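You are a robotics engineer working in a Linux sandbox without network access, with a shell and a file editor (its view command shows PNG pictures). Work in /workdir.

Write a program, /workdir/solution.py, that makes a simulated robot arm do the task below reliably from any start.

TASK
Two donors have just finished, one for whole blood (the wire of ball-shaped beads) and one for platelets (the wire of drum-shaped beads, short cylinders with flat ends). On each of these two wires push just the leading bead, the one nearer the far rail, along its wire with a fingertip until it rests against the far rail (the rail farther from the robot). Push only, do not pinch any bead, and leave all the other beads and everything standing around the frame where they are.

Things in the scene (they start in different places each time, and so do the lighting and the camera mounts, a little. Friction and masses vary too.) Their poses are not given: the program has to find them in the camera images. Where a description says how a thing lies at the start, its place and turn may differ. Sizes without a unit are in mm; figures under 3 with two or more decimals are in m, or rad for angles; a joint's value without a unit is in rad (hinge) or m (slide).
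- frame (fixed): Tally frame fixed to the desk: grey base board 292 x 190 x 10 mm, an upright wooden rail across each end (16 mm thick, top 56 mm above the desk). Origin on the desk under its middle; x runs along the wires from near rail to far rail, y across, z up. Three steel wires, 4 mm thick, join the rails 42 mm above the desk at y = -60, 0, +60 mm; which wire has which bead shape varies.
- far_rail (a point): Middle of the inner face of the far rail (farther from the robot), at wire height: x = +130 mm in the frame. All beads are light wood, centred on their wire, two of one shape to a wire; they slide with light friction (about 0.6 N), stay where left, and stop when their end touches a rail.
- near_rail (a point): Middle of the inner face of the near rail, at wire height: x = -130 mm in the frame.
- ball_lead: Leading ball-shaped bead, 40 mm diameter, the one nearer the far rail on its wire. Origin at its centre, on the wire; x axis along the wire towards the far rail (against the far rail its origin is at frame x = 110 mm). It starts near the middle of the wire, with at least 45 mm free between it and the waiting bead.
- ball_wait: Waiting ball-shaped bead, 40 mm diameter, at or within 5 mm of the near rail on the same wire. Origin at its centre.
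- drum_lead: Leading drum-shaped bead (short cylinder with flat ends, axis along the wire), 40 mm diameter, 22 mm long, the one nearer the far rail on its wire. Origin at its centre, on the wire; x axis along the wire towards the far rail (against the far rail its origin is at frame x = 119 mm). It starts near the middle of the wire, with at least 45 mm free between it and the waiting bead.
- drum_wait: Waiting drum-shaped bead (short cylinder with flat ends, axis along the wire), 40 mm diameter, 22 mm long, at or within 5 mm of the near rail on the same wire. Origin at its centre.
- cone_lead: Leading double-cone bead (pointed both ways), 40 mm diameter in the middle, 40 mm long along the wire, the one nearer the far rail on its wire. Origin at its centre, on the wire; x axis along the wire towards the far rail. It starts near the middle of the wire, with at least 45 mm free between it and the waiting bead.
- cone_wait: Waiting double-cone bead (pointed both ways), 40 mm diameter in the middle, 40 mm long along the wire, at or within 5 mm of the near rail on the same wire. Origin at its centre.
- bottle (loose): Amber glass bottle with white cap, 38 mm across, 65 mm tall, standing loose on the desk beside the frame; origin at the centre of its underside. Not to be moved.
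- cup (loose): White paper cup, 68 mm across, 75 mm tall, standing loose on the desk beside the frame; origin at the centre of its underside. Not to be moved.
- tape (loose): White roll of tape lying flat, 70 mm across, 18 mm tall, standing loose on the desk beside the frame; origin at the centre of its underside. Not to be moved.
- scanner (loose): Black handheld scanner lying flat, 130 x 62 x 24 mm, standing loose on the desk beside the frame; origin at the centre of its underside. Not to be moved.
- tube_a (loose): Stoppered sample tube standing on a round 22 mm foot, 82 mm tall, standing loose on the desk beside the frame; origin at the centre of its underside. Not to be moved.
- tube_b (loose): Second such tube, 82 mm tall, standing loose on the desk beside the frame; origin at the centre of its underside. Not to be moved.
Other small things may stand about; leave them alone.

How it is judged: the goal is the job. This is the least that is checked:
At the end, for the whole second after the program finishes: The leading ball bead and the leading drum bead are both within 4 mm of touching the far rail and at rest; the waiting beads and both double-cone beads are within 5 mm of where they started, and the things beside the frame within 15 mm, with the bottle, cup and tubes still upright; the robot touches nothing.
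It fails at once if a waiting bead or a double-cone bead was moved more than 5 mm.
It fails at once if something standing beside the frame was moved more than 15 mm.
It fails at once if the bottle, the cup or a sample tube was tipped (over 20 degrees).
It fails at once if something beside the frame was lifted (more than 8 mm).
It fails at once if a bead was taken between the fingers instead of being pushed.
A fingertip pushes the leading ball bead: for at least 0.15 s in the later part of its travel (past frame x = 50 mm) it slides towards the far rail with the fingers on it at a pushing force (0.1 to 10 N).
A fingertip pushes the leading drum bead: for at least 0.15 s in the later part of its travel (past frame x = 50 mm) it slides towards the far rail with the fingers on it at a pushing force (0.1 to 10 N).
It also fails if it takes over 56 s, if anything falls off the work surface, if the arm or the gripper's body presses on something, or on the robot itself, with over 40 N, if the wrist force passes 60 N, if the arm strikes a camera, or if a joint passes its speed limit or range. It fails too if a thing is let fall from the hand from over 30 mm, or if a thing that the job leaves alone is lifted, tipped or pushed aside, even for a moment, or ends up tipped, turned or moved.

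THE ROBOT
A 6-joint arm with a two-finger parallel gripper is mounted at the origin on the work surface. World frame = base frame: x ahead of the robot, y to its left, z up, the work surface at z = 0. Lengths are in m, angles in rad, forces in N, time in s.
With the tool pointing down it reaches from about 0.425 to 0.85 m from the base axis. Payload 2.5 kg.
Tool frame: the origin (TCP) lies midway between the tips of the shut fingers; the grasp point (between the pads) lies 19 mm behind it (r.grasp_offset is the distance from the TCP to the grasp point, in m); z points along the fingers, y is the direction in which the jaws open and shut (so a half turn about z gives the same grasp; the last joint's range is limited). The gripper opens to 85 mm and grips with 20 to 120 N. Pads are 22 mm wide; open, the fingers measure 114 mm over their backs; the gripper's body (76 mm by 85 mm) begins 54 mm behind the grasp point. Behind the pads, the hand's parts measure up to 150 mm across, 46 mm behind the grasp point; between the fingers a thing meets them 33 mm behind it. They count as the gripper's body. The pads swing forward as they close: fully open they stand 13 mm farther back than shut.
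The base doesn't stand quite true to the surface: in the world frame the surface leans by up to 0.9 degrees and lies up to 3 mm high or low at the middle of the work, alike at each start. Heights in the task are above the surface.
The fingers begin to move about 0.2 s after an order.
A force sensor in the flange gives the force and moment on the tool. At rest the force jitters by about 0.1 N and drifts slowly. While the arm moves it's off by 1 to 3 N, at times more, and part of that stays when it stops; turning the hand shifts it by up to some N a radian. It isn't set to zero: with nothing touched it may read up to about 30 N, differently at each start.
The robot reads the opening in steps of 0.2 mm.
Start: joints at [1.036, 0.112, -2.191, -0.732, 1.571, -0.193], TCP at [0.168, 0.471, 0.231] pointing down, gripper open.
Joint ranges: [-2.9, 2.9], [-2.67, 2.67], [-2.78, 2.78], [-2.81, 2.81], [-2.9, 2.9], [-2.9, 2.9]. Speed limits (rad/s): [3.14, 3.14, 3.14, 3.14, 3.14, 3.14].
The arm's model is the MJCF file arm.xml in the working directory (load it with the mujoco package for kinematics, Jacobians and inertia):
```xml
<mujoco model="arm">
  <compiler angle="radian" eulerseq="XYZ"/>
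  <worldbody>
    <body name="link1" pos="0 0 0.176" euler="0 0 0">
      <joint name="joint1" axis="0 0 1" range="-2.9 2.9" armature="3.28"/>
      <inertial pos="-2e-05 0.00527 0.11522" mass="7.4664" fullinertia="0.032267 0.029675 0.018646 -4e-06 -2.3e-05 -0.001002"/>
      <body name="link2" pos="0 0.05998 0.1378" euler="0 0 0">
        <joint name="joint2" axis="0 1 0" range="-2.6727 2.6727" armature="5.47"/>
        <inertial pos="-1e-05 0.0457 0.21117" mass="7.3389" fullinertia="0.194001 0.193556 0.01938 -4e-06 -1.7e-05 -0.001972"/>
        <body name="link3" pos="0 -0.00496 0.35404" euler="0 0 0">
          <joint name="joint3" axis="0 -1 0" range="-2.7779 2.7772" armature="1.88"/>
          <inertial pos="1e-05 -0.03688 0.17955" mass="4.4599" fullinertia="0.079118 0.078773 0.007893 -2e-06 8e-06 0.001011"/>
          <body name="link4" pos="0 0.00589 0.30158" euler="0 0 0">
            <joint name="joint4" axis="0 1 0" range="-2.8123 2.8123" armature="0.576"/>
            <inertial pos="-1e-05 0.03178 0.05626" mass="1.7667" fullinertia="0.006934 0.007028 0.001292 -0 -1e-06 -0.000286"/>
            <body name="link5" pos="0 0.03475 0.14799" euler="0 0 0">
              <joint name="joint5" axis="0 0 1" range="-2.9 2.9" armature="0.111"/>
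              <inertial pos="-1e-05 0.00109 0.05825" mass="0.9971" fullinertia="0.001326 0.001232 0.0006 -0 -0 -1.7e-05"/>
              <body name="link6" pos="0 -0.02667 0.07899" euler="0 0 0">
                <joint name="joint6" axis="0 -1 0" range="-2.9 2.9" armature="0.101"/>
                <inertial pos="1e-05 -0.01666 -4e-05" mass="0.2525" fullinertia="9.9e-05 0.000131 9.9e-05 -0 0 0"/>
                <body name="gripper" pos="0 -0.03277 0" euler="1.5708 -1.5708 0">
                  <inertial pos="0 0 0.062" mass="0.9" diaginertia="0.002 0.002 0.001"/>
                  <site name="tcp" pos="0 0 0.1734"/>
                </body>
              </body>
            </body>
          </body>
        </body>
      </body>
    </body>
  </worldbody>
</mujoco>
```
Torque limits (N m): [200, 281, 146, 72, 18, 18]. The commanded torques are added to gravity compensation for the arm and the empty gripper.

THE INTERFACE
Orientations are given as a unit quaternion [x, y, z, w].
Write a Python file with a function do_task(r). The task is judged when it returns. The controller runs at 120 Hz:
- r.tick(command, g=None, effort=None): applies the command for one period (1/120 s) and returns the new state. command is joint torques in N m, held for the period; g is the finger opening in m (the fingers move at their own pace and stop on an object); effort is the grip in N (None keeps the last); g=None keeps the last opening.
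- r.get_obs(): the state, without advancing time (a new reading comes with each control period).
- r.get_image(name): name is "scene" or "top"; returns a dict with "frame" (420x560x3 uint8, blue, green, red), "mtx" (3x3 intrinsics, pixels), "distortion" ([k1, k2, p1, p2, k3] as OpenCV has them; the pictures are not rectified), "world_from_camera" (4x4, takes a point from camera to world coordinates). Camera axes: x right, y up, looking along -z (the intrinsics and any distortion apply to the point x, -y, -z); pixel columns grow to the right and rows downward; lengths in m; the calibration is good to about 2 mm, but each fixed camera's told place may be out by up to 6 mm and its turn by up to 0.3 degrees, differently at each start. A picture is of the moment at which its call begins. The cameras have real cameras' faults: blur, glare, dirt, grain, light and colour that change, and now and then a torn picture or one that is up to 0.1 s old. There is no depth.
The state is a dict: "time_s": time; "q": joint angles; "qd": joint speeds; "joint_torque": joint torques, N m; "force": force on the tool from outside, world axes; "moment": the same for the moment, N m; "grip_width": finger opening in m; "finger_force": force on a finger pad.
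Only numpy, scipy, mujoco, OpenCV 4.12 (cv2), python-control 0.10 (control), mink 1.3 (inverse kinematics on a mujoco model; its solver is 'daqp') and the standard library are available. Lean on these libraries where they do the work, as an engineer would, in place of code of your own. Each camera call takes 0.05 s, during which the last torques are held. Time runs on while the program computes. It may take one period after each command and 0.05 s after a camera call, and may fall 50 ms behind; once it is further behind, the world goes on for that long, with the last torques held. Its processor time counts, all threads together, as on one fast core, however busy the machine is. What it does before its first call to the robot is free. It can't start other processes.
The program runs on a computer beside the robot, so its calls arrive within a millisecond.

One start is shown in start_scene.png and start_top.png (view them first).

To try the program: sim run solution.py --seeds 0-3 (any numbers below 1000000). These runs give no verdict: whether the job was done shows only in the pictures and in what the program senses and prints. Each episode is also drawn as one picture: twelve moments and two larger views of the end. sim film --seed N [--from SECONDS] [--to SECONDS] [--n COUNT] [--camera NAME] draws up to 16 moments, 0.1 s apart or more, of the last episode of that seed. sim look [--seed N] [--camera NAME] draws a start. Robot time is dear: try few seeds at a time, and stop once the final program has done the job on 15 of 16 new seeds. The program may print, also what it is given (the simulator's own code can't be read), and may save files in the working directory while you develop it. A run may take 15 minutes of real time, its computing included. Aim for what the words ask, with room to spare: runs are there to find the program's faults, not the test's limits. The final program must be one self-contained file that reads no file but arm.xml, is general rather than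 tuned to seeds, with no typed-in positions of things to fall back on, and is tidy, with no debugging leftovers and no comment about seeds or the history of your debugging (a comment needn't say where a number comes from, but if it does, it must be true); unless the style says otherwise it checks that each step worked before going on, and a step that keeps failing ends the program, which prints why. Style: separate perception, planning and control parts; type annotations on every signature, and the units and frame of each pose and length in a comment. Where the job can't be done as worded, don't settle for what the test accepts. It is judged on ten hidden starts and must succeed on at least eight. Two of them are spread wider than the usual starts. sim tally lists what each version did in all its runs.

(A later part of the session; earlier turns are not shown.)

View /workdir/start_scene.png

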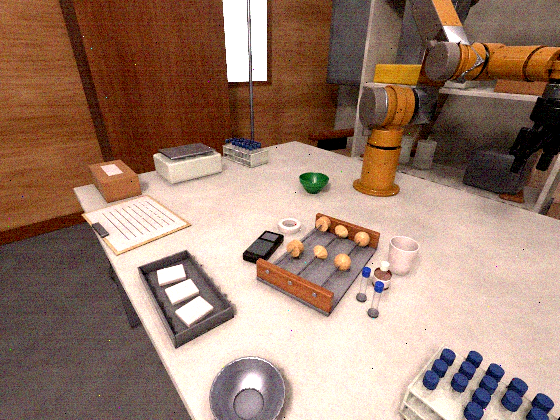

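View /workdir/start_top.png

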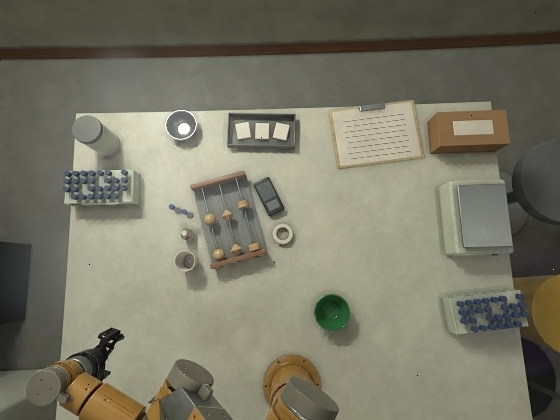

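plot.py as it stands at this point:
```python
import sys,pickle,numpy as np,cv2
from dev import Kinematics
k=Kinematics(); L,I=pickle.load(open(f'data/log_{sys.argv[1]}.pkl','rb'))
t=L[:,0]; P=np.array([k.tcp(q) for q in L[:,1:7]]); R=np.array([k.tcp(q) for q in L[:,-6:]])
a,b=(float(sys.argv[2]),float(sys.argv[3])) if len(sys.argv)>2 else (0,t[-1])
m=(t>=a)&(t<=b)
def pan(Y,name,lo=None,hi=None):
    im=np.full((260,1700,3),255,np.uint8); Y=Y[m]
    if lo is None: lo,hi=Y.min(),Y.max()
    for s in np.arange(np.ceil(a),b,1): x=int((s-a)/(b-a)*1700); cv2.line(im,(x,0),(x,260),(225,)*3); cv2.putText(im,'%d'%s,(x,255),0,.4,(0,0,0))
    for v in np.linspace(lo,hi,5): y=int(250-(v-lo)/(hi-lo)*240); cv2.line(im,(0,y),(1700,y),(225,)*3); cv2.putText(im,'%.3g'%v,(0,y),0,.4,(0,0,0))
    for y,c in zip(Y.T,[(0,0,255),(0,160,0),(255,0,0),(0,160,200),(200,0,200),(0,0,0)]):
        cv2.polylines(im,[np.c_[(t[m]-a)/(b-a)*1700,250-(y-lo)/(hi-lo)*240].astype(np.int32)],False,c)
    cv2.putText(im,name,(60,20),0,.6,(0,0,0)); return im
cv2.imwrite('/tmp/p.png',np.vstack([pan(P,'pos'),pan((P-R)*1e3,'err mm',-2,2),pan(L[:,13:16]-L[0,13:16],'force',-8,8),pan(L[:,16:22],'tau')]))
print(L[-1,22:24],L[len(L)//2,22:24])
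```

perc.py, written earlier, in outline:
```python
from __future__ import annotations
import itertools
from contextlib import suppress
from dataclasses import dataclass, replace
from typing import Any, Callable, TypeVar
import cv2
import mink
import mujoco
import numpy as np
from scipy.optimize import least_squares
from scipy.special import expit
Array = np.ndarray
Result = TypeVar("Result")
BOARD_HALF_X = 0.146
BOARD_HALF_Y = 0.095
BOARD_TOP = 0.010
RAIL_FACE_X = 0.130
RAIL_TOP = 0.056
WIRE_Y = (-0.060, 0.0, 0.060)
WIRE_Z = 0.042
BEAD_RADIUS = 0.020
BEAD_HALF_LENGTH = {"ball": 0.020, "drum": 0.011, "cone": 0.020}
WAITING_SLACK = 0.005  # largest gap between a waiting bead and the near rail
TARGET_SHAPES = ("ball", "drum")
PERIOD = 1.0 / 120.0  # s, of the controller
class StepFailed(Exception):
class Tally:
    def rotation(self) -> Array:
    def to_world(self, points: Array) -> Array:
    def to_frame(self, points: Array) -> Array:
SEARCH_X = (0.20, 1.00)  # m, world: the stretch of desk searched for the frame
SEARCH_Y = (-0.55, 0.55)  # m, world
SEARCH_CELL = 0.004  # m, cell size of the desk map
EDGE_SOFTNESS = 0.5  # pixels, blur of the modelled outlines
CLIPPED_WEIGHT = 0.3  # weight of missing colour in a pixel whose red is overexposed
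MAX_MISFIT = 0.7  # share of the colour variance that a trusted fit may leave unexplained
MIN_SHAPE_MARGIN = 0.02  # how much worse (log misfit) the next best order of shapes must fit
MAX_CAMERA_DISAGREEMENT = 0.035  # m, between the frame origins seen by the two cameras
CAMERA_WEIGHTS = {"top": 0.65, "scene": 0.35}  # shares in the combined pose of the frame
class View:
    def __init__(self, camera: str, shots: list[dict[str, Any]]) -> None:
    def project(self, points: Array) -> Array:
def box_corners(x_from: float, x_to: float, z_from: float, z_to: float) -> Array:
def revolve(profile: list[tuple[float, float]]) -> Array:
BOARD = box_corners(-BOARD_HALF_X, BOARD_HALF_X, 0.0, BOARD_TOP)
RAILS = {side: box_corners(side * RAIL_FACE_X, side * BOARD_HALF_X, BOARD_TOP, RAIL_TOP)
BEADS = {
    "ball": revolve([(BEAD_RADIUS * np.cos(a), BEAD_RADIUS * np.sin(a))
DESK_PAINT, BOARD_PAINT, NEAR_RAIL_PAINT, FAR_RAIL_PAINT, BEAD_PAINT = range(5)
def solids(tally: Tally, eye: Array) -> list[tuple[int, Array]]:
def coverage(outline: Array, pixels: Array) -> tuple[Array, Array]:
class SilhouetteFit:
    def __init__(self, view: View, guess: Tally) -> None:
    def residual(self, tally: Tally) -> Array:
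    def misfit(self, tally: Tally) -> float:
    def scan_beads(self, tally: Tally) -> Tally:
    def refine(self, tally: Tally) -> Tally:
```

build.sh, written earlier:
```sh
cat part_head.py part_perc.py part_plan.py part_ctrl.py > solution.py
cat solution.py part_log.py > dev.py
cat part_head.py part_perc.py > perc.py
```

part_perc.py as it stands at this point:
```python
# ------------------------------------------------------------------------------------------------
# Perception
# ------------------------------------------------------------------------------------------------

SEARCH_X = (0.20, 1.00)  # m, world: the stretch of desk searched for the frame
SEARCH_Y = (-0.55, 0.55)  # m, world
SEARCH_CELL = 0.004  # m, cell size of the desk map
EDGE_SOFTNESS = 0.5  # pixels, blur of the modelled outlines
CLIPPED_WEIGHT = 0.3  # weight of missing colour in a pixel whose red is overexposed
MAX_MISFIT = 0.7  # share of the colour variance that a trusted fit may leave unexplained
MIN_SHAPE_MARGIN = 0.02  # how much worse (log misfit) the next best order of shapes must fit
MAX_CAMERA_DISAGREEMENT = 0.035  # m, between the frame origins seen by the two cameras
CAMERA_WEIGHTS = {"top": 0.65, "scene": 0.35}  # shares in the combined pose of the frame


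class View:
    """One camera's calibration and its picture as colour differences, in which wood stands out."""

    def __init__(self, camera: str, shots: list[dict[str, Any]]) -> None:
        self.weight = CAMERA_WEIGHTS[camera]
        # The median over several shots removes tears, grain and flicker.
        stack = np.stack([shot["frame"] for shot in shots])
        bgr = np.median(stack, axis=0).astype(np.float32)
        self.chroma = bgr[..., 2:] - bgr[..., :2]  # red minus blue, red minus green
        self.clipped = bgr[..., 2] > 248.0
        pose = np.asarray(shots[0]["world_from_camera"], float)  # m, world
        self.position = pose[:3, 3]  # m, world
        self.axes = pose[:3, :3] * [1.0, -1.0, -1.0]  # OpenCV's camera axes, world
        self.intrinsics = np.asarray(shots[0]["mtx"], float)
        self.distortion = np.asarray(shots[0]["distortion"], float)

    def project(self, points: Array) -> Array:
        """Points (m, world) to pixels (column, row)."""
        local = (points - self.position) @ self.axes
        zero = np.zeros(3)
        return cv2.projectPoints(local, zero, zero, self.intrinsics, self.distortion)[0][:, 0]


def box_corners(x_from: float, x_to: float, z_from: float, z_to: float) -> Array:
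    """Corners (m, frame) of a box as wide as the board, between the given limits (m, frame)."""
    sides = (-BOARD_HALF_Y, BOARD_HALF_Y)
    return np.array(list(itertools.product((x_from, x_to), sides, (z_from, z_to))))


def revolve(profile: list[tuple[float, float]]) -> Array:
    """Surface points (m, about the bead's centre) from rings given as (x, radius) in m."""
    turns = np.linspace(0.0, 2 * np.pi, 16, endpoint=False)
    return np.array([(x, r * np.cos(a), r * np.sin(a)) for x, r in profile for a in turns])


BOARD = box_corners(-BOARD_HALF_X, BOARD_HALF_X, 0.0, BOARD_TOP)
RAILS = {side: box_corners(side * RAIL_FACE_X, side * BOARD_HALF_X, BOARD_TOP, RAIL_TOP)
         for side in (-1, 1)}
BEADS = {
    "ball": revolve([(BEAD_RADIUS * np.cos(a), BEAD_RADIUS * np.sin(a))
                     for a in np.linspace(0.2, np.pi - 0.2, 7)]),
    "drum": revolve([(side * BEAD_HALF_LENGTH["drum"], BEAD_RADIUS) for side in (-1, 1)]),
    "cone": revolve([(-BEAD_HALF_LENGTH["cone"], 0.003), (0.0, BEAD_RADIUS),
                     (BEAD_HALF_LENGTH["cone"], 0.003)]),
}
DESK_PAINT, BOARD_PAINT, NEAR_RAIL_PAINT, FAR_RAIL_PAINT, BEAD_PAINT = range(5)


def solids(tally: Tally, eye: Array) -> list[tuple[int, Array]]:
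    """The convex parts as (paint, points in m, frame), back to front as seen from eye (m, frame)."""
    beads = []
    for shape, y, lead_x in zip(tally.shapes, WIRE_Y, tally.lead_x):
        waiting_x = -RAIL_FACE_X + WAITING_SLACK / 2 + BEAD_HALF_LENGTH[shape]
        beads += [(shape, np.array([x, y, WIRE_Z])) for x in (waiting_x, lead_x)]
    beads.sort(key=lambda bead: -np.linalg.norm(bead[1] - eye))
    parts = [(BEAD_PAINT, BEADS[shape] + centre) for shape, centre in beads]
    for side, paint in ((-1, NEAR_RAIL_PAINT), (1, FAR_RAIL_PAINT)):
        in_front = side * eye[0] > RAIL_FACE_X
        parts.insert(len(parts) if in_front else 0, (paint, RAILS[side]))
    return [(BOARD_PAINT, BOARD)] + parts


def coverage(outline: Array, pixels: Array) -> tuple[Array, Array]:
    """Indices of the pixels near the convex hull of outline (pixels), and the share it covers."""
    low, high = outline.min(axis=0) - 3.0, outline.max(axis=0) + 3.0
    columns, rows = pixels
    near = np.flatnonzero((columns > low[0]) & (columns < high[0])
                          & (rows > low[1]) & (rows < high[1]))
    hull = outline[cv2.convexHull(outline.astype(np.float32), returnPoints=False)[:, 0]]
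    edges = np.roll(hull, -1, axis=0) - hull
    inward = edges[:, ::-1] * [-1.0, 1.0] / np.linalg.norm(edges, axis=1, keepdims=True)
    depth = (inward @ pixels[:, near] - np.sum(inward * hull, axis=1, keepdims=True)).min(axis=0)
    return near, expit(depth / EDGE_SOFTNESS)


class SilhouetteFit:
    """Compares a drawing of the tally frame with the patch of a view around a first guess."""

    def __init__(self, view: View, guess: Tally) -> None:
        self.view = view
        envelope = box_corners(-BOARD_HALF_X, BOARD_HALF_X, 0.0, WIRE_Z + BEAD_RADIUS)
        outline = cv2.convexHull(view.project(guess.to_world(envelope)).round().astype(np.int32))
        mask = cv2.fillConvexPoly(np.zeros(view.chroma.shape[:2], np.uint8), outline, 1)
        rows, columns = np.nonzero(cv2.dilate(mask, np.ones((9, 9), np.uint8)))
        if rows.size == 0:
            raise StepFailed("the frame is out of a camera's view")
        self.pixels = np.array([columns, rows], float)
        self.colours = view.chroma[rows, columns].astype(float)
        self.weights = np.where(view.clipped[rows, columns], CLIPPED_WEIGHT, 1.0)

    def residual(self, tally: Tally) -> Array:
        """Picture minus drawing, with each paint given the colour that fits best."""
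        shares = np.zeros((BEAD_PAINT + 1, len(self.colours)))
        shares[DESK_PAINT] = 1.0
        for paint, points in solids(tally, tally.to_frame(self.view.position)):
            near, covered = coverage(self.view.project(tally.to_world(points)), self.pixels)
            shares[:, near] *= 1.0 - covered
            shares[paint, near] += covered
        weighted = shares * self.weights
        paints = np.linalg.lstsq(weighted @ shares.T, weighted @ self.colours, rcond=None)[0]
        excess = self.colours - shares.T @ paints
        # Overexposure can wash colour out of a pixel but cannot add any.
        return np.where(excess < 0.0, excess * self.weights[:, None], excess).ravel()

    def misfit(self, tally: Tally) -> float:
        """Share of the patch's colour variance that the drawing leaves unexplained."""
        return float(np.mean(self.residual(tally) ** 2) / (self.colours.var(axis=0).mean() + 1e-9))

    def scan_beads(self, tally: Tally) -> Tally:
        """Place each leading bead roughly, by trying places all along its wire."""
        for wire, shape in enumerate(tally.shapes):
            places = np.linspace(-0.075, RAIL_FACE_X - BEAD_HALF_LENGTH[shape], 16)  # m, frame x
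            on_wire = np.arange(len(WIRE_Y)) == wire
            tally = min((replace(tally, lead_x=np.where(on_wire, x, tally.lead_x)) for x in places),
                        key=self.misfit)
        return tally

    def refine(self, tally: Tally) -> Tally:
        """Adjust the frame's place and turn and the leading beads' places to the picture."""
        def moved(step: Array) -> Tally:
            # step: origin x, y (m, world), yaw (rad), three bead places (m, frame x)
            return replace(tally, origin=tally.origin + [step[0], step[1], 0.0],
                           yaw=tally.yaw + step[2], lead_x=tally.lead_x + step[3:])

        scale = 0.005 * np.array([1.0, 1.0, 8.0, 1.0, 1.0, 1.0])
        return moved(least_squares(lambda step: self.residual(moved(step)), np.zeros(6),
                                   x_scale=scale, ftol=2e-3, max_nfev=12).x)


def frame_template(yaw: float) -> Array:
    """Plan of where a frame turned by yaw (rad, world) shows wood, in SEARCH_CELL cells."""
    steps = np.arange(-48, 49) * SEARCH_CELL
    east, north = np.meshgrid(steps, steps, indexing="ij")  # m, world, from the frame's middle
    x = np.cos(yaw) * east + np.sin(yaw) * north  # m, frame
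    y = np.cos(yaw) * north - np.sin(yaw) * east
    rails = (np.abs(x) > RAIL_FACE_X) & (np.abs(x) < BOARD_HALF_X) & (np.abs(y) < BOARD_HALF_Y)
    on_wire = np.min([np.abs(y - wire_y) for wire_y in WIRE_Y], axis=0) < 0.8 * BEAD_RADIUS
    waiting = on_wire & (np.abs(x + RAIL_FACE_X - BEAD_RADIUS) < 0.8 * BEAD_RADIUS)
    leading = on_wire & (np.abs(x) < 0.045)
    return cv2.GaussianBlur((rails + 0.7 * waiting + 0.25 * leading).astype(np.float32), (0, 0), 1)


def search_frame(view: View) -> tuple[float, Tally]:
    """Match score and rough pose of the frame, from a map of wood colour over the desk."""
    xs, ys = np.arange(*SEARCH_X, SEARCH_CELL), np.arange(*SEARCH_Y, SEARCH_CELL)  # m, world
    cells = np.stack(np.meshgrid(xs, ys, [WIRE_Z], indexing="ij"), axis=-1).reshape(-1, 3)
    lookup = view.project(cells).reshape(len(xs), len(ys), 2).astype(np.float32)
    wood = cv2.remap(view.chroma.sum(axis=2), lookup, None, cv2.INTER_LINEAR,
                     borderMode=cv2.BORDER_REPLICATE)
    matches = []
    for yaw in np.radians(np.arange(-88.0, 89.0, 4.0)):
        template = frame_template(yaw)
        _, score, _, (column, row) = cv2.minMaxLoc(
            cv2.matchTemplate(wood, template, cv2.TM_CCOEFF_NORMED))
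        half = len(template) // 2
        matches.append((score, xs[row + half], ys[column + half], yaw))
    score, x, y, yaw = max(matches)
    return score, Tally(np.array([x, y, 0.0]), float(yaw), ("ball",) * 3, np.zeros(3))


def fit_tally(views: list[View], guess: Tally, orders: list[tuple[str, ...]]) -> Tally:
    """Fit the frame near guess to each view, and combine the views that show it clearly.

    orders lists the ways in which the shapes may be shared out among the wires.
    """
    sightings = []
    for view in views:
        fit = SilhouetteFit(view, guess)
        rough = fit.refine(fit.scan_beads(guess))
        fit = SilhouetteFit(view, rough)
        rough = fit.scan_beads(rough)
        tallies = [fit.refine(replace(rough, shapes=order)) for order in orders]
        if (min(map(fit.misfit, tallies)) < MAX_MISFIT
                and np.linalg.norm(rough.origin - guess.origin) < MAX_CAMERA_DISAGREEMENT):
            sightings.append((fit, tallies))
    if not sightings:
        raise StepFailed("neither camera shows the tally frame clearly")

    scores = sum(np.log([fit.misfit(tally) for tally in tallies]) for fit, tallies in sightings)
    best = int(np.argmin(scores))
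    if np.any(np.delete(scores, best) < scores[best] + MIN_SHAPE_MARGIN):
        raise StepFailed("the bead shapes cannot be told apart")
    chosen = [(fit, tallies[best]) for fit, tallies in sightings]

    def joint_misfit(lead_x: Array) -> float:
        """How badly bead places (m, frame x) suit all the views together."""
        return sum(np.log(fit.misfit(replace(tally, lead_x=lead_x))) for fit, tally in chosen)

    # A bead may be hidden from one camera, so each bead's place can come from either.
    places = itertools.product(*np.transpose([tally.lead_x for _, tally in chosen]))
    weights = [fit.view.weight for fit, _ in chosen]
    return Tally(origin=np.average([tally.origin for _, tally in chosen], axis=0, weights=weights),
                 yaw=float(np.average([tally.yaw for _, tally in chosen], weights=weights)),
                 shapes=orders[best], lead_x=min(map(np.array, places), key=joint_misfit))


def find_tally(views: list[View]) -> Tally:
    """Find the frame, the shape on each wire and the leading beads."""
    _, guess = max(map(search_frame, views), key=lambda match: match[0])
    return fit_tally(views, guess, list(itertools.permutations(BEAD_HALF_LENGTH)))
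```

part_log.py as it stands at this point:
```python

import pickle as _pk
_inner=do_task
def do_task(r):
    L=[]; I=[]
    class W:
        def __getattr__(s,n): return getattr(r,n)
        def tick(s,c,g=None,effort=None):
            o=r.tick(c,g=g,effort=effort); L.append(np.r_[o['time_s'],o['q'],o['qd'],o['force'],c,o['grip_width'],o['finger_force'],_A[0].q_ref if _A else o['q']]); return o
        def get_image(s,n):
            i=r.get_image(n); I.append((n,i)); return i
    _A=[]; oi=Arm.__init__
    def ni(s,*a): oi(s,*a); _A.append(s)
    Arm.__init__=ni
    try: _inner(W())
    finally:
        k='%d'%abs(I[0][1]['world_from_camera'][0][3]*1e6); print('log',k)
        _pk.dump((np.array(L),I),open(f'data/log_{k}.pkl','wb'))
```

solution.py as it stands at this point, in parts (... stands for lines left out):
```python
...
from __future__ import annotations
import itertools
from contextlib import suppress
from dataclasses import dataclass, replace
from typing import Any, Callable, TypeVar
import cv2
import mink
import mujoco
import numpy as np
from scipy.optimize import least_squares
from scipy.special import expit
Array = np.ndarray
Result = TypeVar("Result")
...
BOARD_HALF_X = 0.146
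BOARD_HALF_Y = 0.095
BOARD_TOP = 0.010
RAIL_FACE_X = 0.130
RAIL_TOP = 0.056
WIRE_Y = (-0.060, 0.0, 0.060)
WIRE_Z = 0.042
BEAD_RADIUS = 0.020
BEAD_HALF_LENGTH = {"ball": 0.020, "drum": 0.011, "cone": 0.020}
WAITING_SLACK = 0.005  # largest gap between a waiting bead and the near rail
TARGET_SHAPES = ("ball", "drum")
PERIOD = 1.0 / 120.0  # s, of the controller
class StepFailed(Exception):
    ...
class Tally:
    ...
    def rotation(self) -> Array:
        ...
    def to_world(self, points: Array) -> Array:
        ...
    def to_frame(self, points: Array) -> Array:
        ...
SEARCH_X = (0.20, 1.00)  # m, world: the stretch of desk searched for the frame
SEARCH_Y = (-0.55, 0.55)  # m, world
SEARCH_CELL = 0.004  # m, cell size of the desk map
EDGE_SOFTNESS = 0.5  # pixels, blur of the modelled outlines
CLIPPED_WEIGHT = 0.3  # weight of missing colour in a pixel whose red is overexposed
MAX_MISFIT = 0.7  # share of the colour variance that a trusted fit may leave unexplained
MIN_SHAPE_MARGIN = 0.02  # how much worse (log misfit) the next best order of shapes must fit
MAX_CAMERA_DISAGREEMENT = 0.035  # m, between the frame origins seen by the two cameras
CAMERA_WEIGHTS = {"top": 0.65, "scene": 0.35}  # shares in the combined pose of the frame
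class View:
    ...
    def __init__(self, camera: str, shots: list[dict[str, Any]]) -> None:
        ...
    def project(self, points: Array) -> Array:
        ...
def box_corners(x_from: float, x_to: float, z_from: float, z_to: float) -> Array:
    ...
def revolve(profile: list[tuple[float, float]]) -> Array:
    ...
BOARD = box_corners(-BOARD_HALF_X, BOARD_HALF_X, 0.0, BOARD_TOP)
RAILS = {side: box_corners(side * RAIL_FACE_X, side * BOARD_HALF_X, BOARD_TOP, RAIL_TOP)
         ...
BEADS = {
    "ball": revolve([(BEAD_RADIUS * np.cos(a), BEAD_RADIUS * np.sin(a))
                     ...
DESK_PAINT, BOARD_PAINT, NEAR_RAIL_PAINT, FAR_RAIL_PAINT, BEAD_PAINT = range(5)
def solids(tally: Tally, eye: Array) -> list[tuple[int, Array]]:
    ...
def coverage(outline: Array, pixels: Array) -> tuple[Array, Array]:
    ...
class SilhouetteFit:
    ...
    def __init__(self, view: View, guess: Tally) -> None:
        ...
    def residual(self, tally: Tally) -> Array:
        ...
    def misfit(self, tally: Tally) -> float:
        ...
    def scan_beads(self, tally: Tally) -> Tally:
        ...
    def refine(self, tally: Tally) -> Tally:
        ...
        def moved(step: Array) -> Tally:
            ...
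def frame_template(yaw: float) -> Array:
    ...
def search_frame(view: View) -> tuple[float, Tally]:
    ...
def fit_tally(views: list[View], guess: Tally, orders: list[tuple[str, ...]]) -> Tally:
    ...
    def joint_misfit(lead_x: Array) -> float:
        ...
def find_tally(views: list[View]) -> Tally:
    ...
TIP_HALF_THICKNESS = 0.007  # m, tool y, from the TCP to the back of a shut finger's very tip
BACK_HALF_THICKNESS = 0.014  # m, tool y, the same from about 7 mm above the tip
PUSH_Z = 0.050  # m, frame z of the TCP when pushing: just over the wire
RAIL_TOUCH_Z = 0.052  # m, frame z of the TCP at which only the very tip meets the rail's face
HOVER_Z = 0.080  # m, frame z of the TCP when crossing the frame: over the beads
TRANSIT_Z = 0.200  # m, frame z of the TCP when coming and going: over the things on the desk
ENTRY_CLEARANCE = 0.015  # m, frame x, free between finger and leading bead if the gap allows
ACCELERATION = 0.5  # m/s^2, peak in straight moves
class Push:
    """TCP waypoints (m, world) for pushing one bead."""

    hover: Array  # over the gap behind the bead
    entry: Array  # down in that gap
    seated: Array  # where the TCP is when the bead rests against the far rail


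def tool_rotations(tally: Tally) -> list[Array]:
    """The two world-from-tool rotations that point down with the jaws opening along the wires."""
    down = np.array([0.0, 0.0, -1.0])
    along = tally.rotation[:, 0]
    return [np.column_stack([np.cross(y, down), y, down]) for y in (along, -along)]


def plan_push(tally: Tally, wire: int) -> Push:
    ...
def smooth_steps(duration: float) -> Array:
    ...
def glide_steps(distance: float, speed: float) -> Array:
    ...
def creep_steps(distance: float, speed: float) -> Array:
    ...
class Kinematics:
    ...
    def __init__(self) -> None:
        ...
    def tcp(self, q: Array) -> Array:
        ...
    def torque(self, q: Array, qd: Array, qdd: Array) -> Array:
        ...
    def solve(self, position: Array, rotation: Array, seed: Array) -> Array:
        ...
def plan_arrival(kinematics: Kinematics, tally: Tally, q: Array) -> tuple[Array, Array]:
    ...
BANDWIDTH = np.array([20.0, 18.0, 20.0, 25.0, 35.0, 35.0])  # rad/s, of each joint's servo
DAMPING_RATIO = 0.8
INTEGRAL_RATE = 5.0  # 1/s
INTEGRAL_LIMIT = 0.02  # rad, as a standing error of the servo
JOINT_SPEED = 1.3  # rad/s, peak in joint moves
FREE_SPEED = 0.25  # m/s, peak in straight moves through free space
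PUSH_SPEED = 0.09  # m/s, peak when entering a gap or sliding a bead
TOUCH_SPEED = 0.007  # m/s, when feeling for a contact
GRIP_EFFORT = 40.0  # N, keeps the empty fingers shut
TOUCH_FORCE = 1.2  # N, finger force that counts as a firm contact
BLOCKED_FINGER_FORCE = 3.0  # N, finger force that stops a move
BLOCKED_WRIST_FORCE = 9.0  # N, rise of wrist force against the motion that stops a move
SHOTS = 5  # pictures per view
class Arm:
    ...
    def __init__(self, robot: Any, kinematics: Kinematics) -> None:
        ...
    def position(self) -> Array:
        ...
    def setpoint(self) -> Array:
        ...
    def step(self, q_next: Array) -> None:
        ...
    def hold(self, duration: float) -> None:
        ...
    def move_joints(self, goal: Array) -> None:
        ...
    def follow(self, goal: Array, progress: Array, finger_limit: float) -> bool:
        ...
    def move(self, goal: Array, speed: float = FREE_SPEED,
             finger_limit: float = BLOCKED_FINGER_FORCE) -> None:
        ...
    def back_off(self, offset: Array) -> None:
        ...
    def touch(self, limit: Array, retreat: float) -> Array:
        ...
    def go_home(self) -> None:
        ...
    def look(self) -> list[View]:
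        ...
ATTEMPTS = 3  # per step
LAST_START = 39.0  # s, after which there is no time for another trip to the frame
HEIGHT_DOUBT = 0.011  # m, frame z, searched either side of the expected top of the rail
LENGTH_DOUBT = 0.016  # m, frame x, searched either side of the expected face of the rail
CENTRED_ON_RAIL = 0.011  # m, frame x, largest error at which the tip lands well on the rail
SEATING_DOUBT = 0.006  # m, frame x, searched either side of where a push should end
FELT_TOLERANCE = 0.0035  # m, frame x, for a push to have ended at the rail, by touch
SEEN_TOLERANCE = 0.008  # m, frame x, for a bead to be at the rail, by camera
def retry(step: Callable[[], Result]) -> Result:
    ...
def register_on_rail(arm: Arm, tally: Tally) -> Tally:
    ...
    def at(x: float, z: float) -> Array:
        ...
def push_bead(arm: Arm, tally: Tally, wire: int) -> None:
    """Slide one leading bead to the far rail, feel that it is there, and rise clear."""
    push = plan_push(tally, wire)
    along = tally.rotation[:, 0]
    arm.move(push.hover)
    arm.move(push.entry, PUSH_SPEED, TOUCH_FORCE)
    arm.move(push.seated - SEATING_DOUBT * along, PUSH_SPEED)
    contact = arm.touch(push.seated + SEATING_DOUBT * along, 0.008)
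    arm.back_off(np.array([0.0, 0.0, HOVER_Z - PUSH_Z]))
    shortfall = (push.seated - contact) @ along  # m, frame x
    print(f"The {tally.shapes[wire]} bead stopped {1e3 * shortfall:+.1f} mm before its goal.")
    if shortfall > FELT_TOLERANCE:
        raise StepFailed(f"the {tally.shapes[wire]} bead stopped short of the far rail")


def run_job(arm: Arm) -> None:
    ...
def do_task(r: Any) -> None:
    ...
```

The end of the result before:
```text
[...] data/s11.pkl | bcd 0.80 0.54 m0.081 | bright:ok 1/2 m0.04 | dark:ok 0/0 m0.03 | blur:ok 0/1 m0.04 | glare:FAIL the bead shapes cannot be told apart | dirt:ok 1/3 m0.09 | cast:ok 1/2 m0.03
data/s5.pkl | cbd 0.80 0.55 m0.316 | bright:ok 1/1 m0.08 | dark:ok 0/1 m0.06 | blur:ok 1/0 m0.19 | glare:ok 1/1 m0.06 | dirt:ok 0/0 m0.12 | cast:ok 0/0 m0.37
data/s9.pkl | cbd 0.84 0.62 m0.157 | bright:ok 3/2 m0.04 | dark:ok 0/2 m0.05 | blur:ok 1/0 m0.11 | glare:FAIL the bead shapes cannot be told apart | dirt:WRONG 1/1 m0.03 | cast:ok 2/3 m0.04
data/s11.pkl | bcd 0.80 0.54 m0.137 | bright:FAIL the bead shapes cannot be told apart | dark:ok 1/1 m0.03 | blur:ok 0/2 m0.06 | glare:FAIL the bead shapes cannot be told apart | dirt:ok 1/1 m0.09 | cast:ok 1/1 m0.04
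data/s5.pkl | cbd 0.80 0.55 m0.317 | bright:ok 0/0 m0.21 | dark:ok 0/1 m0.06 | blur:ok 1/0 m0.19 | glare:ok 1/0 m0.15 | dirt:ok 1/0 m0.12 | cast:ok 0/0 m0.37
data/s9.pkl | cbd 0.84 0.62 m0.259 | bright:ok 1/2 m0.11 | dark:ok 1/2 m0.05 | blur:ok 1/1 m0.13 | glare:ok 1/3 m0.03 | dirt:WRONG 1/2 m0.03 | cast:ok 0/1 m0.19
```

```bash
cd /workdir; cp part_perc.py /tmp/pp_shared.py; python - <<'E'
s=open('part_perc.py').read()
s=s.replace("DESK_PAINT, BOARD_PAINT, NEAR_RAIL_PAINT, FAR_RAIL_PAINT, BEAD_PAINT = range(5)\n","")
s=s.replace("-> list[tuple[int, Array]]:","-> list[Array]:").replace("The convex parts as (paint, points in m, frame), back","The convex parts as points (m, frame), back")
s=s.replace("[(BEAD_PAINT, BEADS[shape] + centre) for","[BEADS[shape] + centre for").replace("for side, paint in ((-1, NEAR_RAIL_PAINT), (1, FAR_RAIL_PAINT)):","for side, rail in RAILS.items():").replace("(paint, RAILS[side])","rail").replace("[(BOARD_PAINT, BOARD)]","[BOARD]")
s=s.replace('''        shares = np.zeros((BEAD_PAINT + 1, len(self.colours)))
        shares[DESK_PAINT] = 1.0
        for paint, points in solids(tally, tally.to_frame(self.view.position)):
''','''        parts = solids(tally, tally.to_frame(self.view.position))
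        shares = np.zeros((1 + len(parts), len(self.colours)))
        shares[0] = 1.0  # the desk
        for part, points in enumerate(parts, start=1):
''').replace("shares[paint, near] +=","shares[part, near] =").replace("each paint given","each part given")
open('part_perc.py','w').write(s)
E
sh build.sh; export OMP_NUM_THREADS=1 OPENBLAS_NUM_THREADS=1; python stress.py 0.3
```

```text
data/s0.pkl | cbd 0.80 0.61 m0.315 | bright:ok 0/0 m0.32 | dark:ok 0/2 m0.06 | blur:ok 1/1 m0.17 | glare:ok 0/1 m0.28 | dirt:ok 0/0 m0.25 | cast:ok 0/0 m0.31
data/s1.pkl | dcb 0.82 0.66 m0.320 | bright:ok 0/0 m0.28 | dark:ok 0/1 m0.06 | blur:ok 0/0 m0.18 | glare:ok 0/0 m0.20 | dirt:ok 0/1 m0.16 | cast:ok 1/1 m0.13
data/s10.pkl | dbc 0.77 0.63 m0.372 | bright:ok 0/0 m0.31 | dark:ok 0/2 m0.07 | blur:ok 1/0 m0.20 | glare:ok 0/1 m0.31 | dirt:ok 0/1 m0.14 | cast:ok 1/2 m0.10
data/s11.pkl | bcd 0.80 0.54 m0.088 | bright:ok 4/2 m0.03 | dark:FAIL the bead shapes cannot be told apart | blur:ok 0/3 m0.03 | glare:FAIL the bead shapes cannot be told apart | dirt:ok 0/1 m0.06 | cast:ok 1/2 m0.02
data/s2.pkl | dbc 0.80 0.64 m0.326 | bright:ok 0/0 m0.35 | dark:ok 0/1 m0.06 | blur:ok 0/0 m0.20 | glare:ok 0/0 m0.31 | dirt:ok 0/1 m0.22 | cast:ok 0/0 m0.28
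data/s3.pkl | bdc 0.77 0.60 m0.346 | bright:ok 0/0 m0.32 | dark:ok 0/1 m0.07 | blur:ok 0/0 m0.19 | glare:ok 0/1 m0.30 | dirt:ok 0/0 m0.28 | cast:ok 3/1 m0.11
data/s4.pkl | dcb 0.68 0.65 m0.215 | bright:ok 0/0 m0.21 | dark:ok 0/1 m0.04 | blur:ok 1/0 m0.10 | glare:ok 0/1 m0.14 | dirt:ok 0/1 m0.11 | cast:ok 0/0 m0.18
data/s5.pkl | cbd 0.80 0.55 m0.229 | bright:ok 0/1 m0.15 | dark:ok 0/1 m0.04 | blur:ok 1/0 m0.12 | glare:ok 0/1 m0.11 | dirt:ok 0/0 m0.19 | cast:ok 0/0 m0.26
data/s6.pkl | dbc 0.76 0.60 m0.303 | bright:ok 0/0 m0.31 | dark:ok 0/1 m0.05 | blur:ok 1/0 m0.20 | glare:ok 0/0 m0.30 | dirt:ok 1/1 m0.09 | cast:ok 1/0 m0.18
data/s7.pkl | bdc 0.74 0.52 m0.366 | bright:ok 0/0 m0.36 | dark:ok 0/0 m0.08 | blur:ok 0/0 m0.23 | glare:ok 0/1 m0.25 | dirt:ok 0/1 m0.22 | cast:ok 2/2 m0.16
data/s8.pkl | dbc 0.75 0.62 m0.441 | bright:ok 0/0 m0.36 | dark:ok 1/1 m0.06 | blur:ok 0/0 m0.26 | glare:ok 0/0 m0.35 | dirt:ok 1/0 m0.18 | cast:ok 2/1 m0.26
data/s9.pkl | cbd 0.84 0.62 m0.205 | bright:ok 3/3 m0.05 | dark:ok 1/2 m0.05 | blur:ok 1/1 m0.11 | glare:ok 1/5 m0.04 | dirt:ok 1/1 m0.05 | cast:ok 1/1 m0.09
```

```bash
cd /workdir; cp dev.py dev2.py; python - <<'E'
s=open('dev2.py').read()
s=s.replace("    arm.move(push.entry, PUSH_SPEED, TOUCH_FORCE)\n","    arm.move(push.entry, PUSH_SPEED, TOUCH_FORCE)\n    print('wire top',wire,tally.to_frame(arm.touch(push.entry-[0,0,.012],.005))); arm.move(push.entry)\n")
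open('dev2.py','w').write(s)
E
sim run dev2.py --seeds 11; sim run dev.py --seeds 4-5
```

```text
seed 11: ran (35.13 s, 1.93 s of it while the program computed)
  peaks (forces smoothed over 0.04 s; joint_speed as a share of its limit): {'wrist_N': 4.67, 'joint_speed': 0.41}
  printed:
    Frame at [ 0.554 -0.046] m, turned -0.37 rad; ball, cone, drum leading at [ 0.026 -0.001 -0.008] m.
    Touched the far rail -1.5 mm higher and +4.7 mm farther than expected.
    wire top 0 [-0.02285749 -0.06012665  0.04459575]
    The ball bead stopped +0.6 mm before its goal.
    wire top 2 [-0.04788978  0.06008863  0.04398537]
    The drum bead stopped -0.5 mm before its goal.
    Leading beads now seen at [ 0.109 -0.     0.118] m.
    Done: both beads rest against the far rail.
    log 367980
seed 11 drawn, picture: /workdir/pics/film_15_11.png
1 run
seed 4: ran (30.81 s, 2.16 s of it while the program computed)
  peaks (forces smoothed over 0.04 s; joint_speed as a share of its limit): {'wrist_N': 4.42, 'joint_speed': 0.41}
  printed:
    Frame at [0.545 0.114] m, turned -0.34 rad; drum, cone, ball leading at [ 0.019 -0.014  0.03 ] m.
    Touched the far rail -2.2 mm higher and +4.6 mm farther than expected.
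    The ball bead stopped -0.1 mm before its goal.
    The drum bead stopped -0.3 mm before its goal.
    Leading beads now seen at [ 0.119 -0.014  0.109] m.
    Done: both beads rest against the far rail.
    log 373272
seed 5: ran (30.72 s, 2.33 s of it while the program computed)
  peaks (forces smoothed over 0.04 s; joint_speed as a share of its limit): {'wrist_N': 3.96, 'joint_speed': 0.41}
  printed:
    Frame at [0.555 0.177] m, turned -0.17 rad; cone, ball, drum leading at [-0.018  0.006  0.011] m.
    Touched the far rail -2.6 mm higher and -0.1 mm farther than expected.
    The ball bead stopped -0.0 mm before its goal.
    The drum bead stopped -0.1 mm before its goal.
    Leading beads now seen at [-0.018  0.109  0.12 ] m.
    Done: both beads rest against the far rail.
    log 360456
seed 4 drawn, picture: /workdir/pics/film_17_4.png
seed 5 drawn, picture: /workdir/pics/film_17_5.png
2 run
```

```bash
cd /workdir; sed -i 's/pan(L\[:,16:22\],.tau.)/pan(L[:,23:24],"finger",0,3)/; s/L\[0,13:16\],.force./L[700,13:16],"force"/' plot.py; python plot.py 373272; cat > ends.py <<'E'
import sys,pickle,numpy as np,cv2
from perc import *
T=[]
for k in sys.argv[1:]:
    L,I=pickle.load(open(f'data/log_{k}.pkl','rb')); row=[]
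    t=find_tally([View(c,[i for n,i in I[:10] if n==c]) for c in ('top','scene')])
    for c,h in (('top',62),('scene',85)):
        for J in (I[:10],I[-10:]):
            S=[i for n,i in J if n==c]; u=View(c,S).project(t.origin[None]+[0,0,.03])[0]
            row.append(cv2.resize(cv2.getRectSubPix(np.median([s['frame'] for s in S],0).astype(np.uint8),(2*h,2*h),tuple(u)),(400,400),interpolation=cv2.INTER_CUBIC))
    T.append(np.hstack(row))
cv2.imwrite('/tmp/e.png',np.vstack(T))
E
python ends.py 367980 373272 360456
```

View /tmp/p.png

View /tmp/e.png

```text
[0. 0.] [0. 0.]
```

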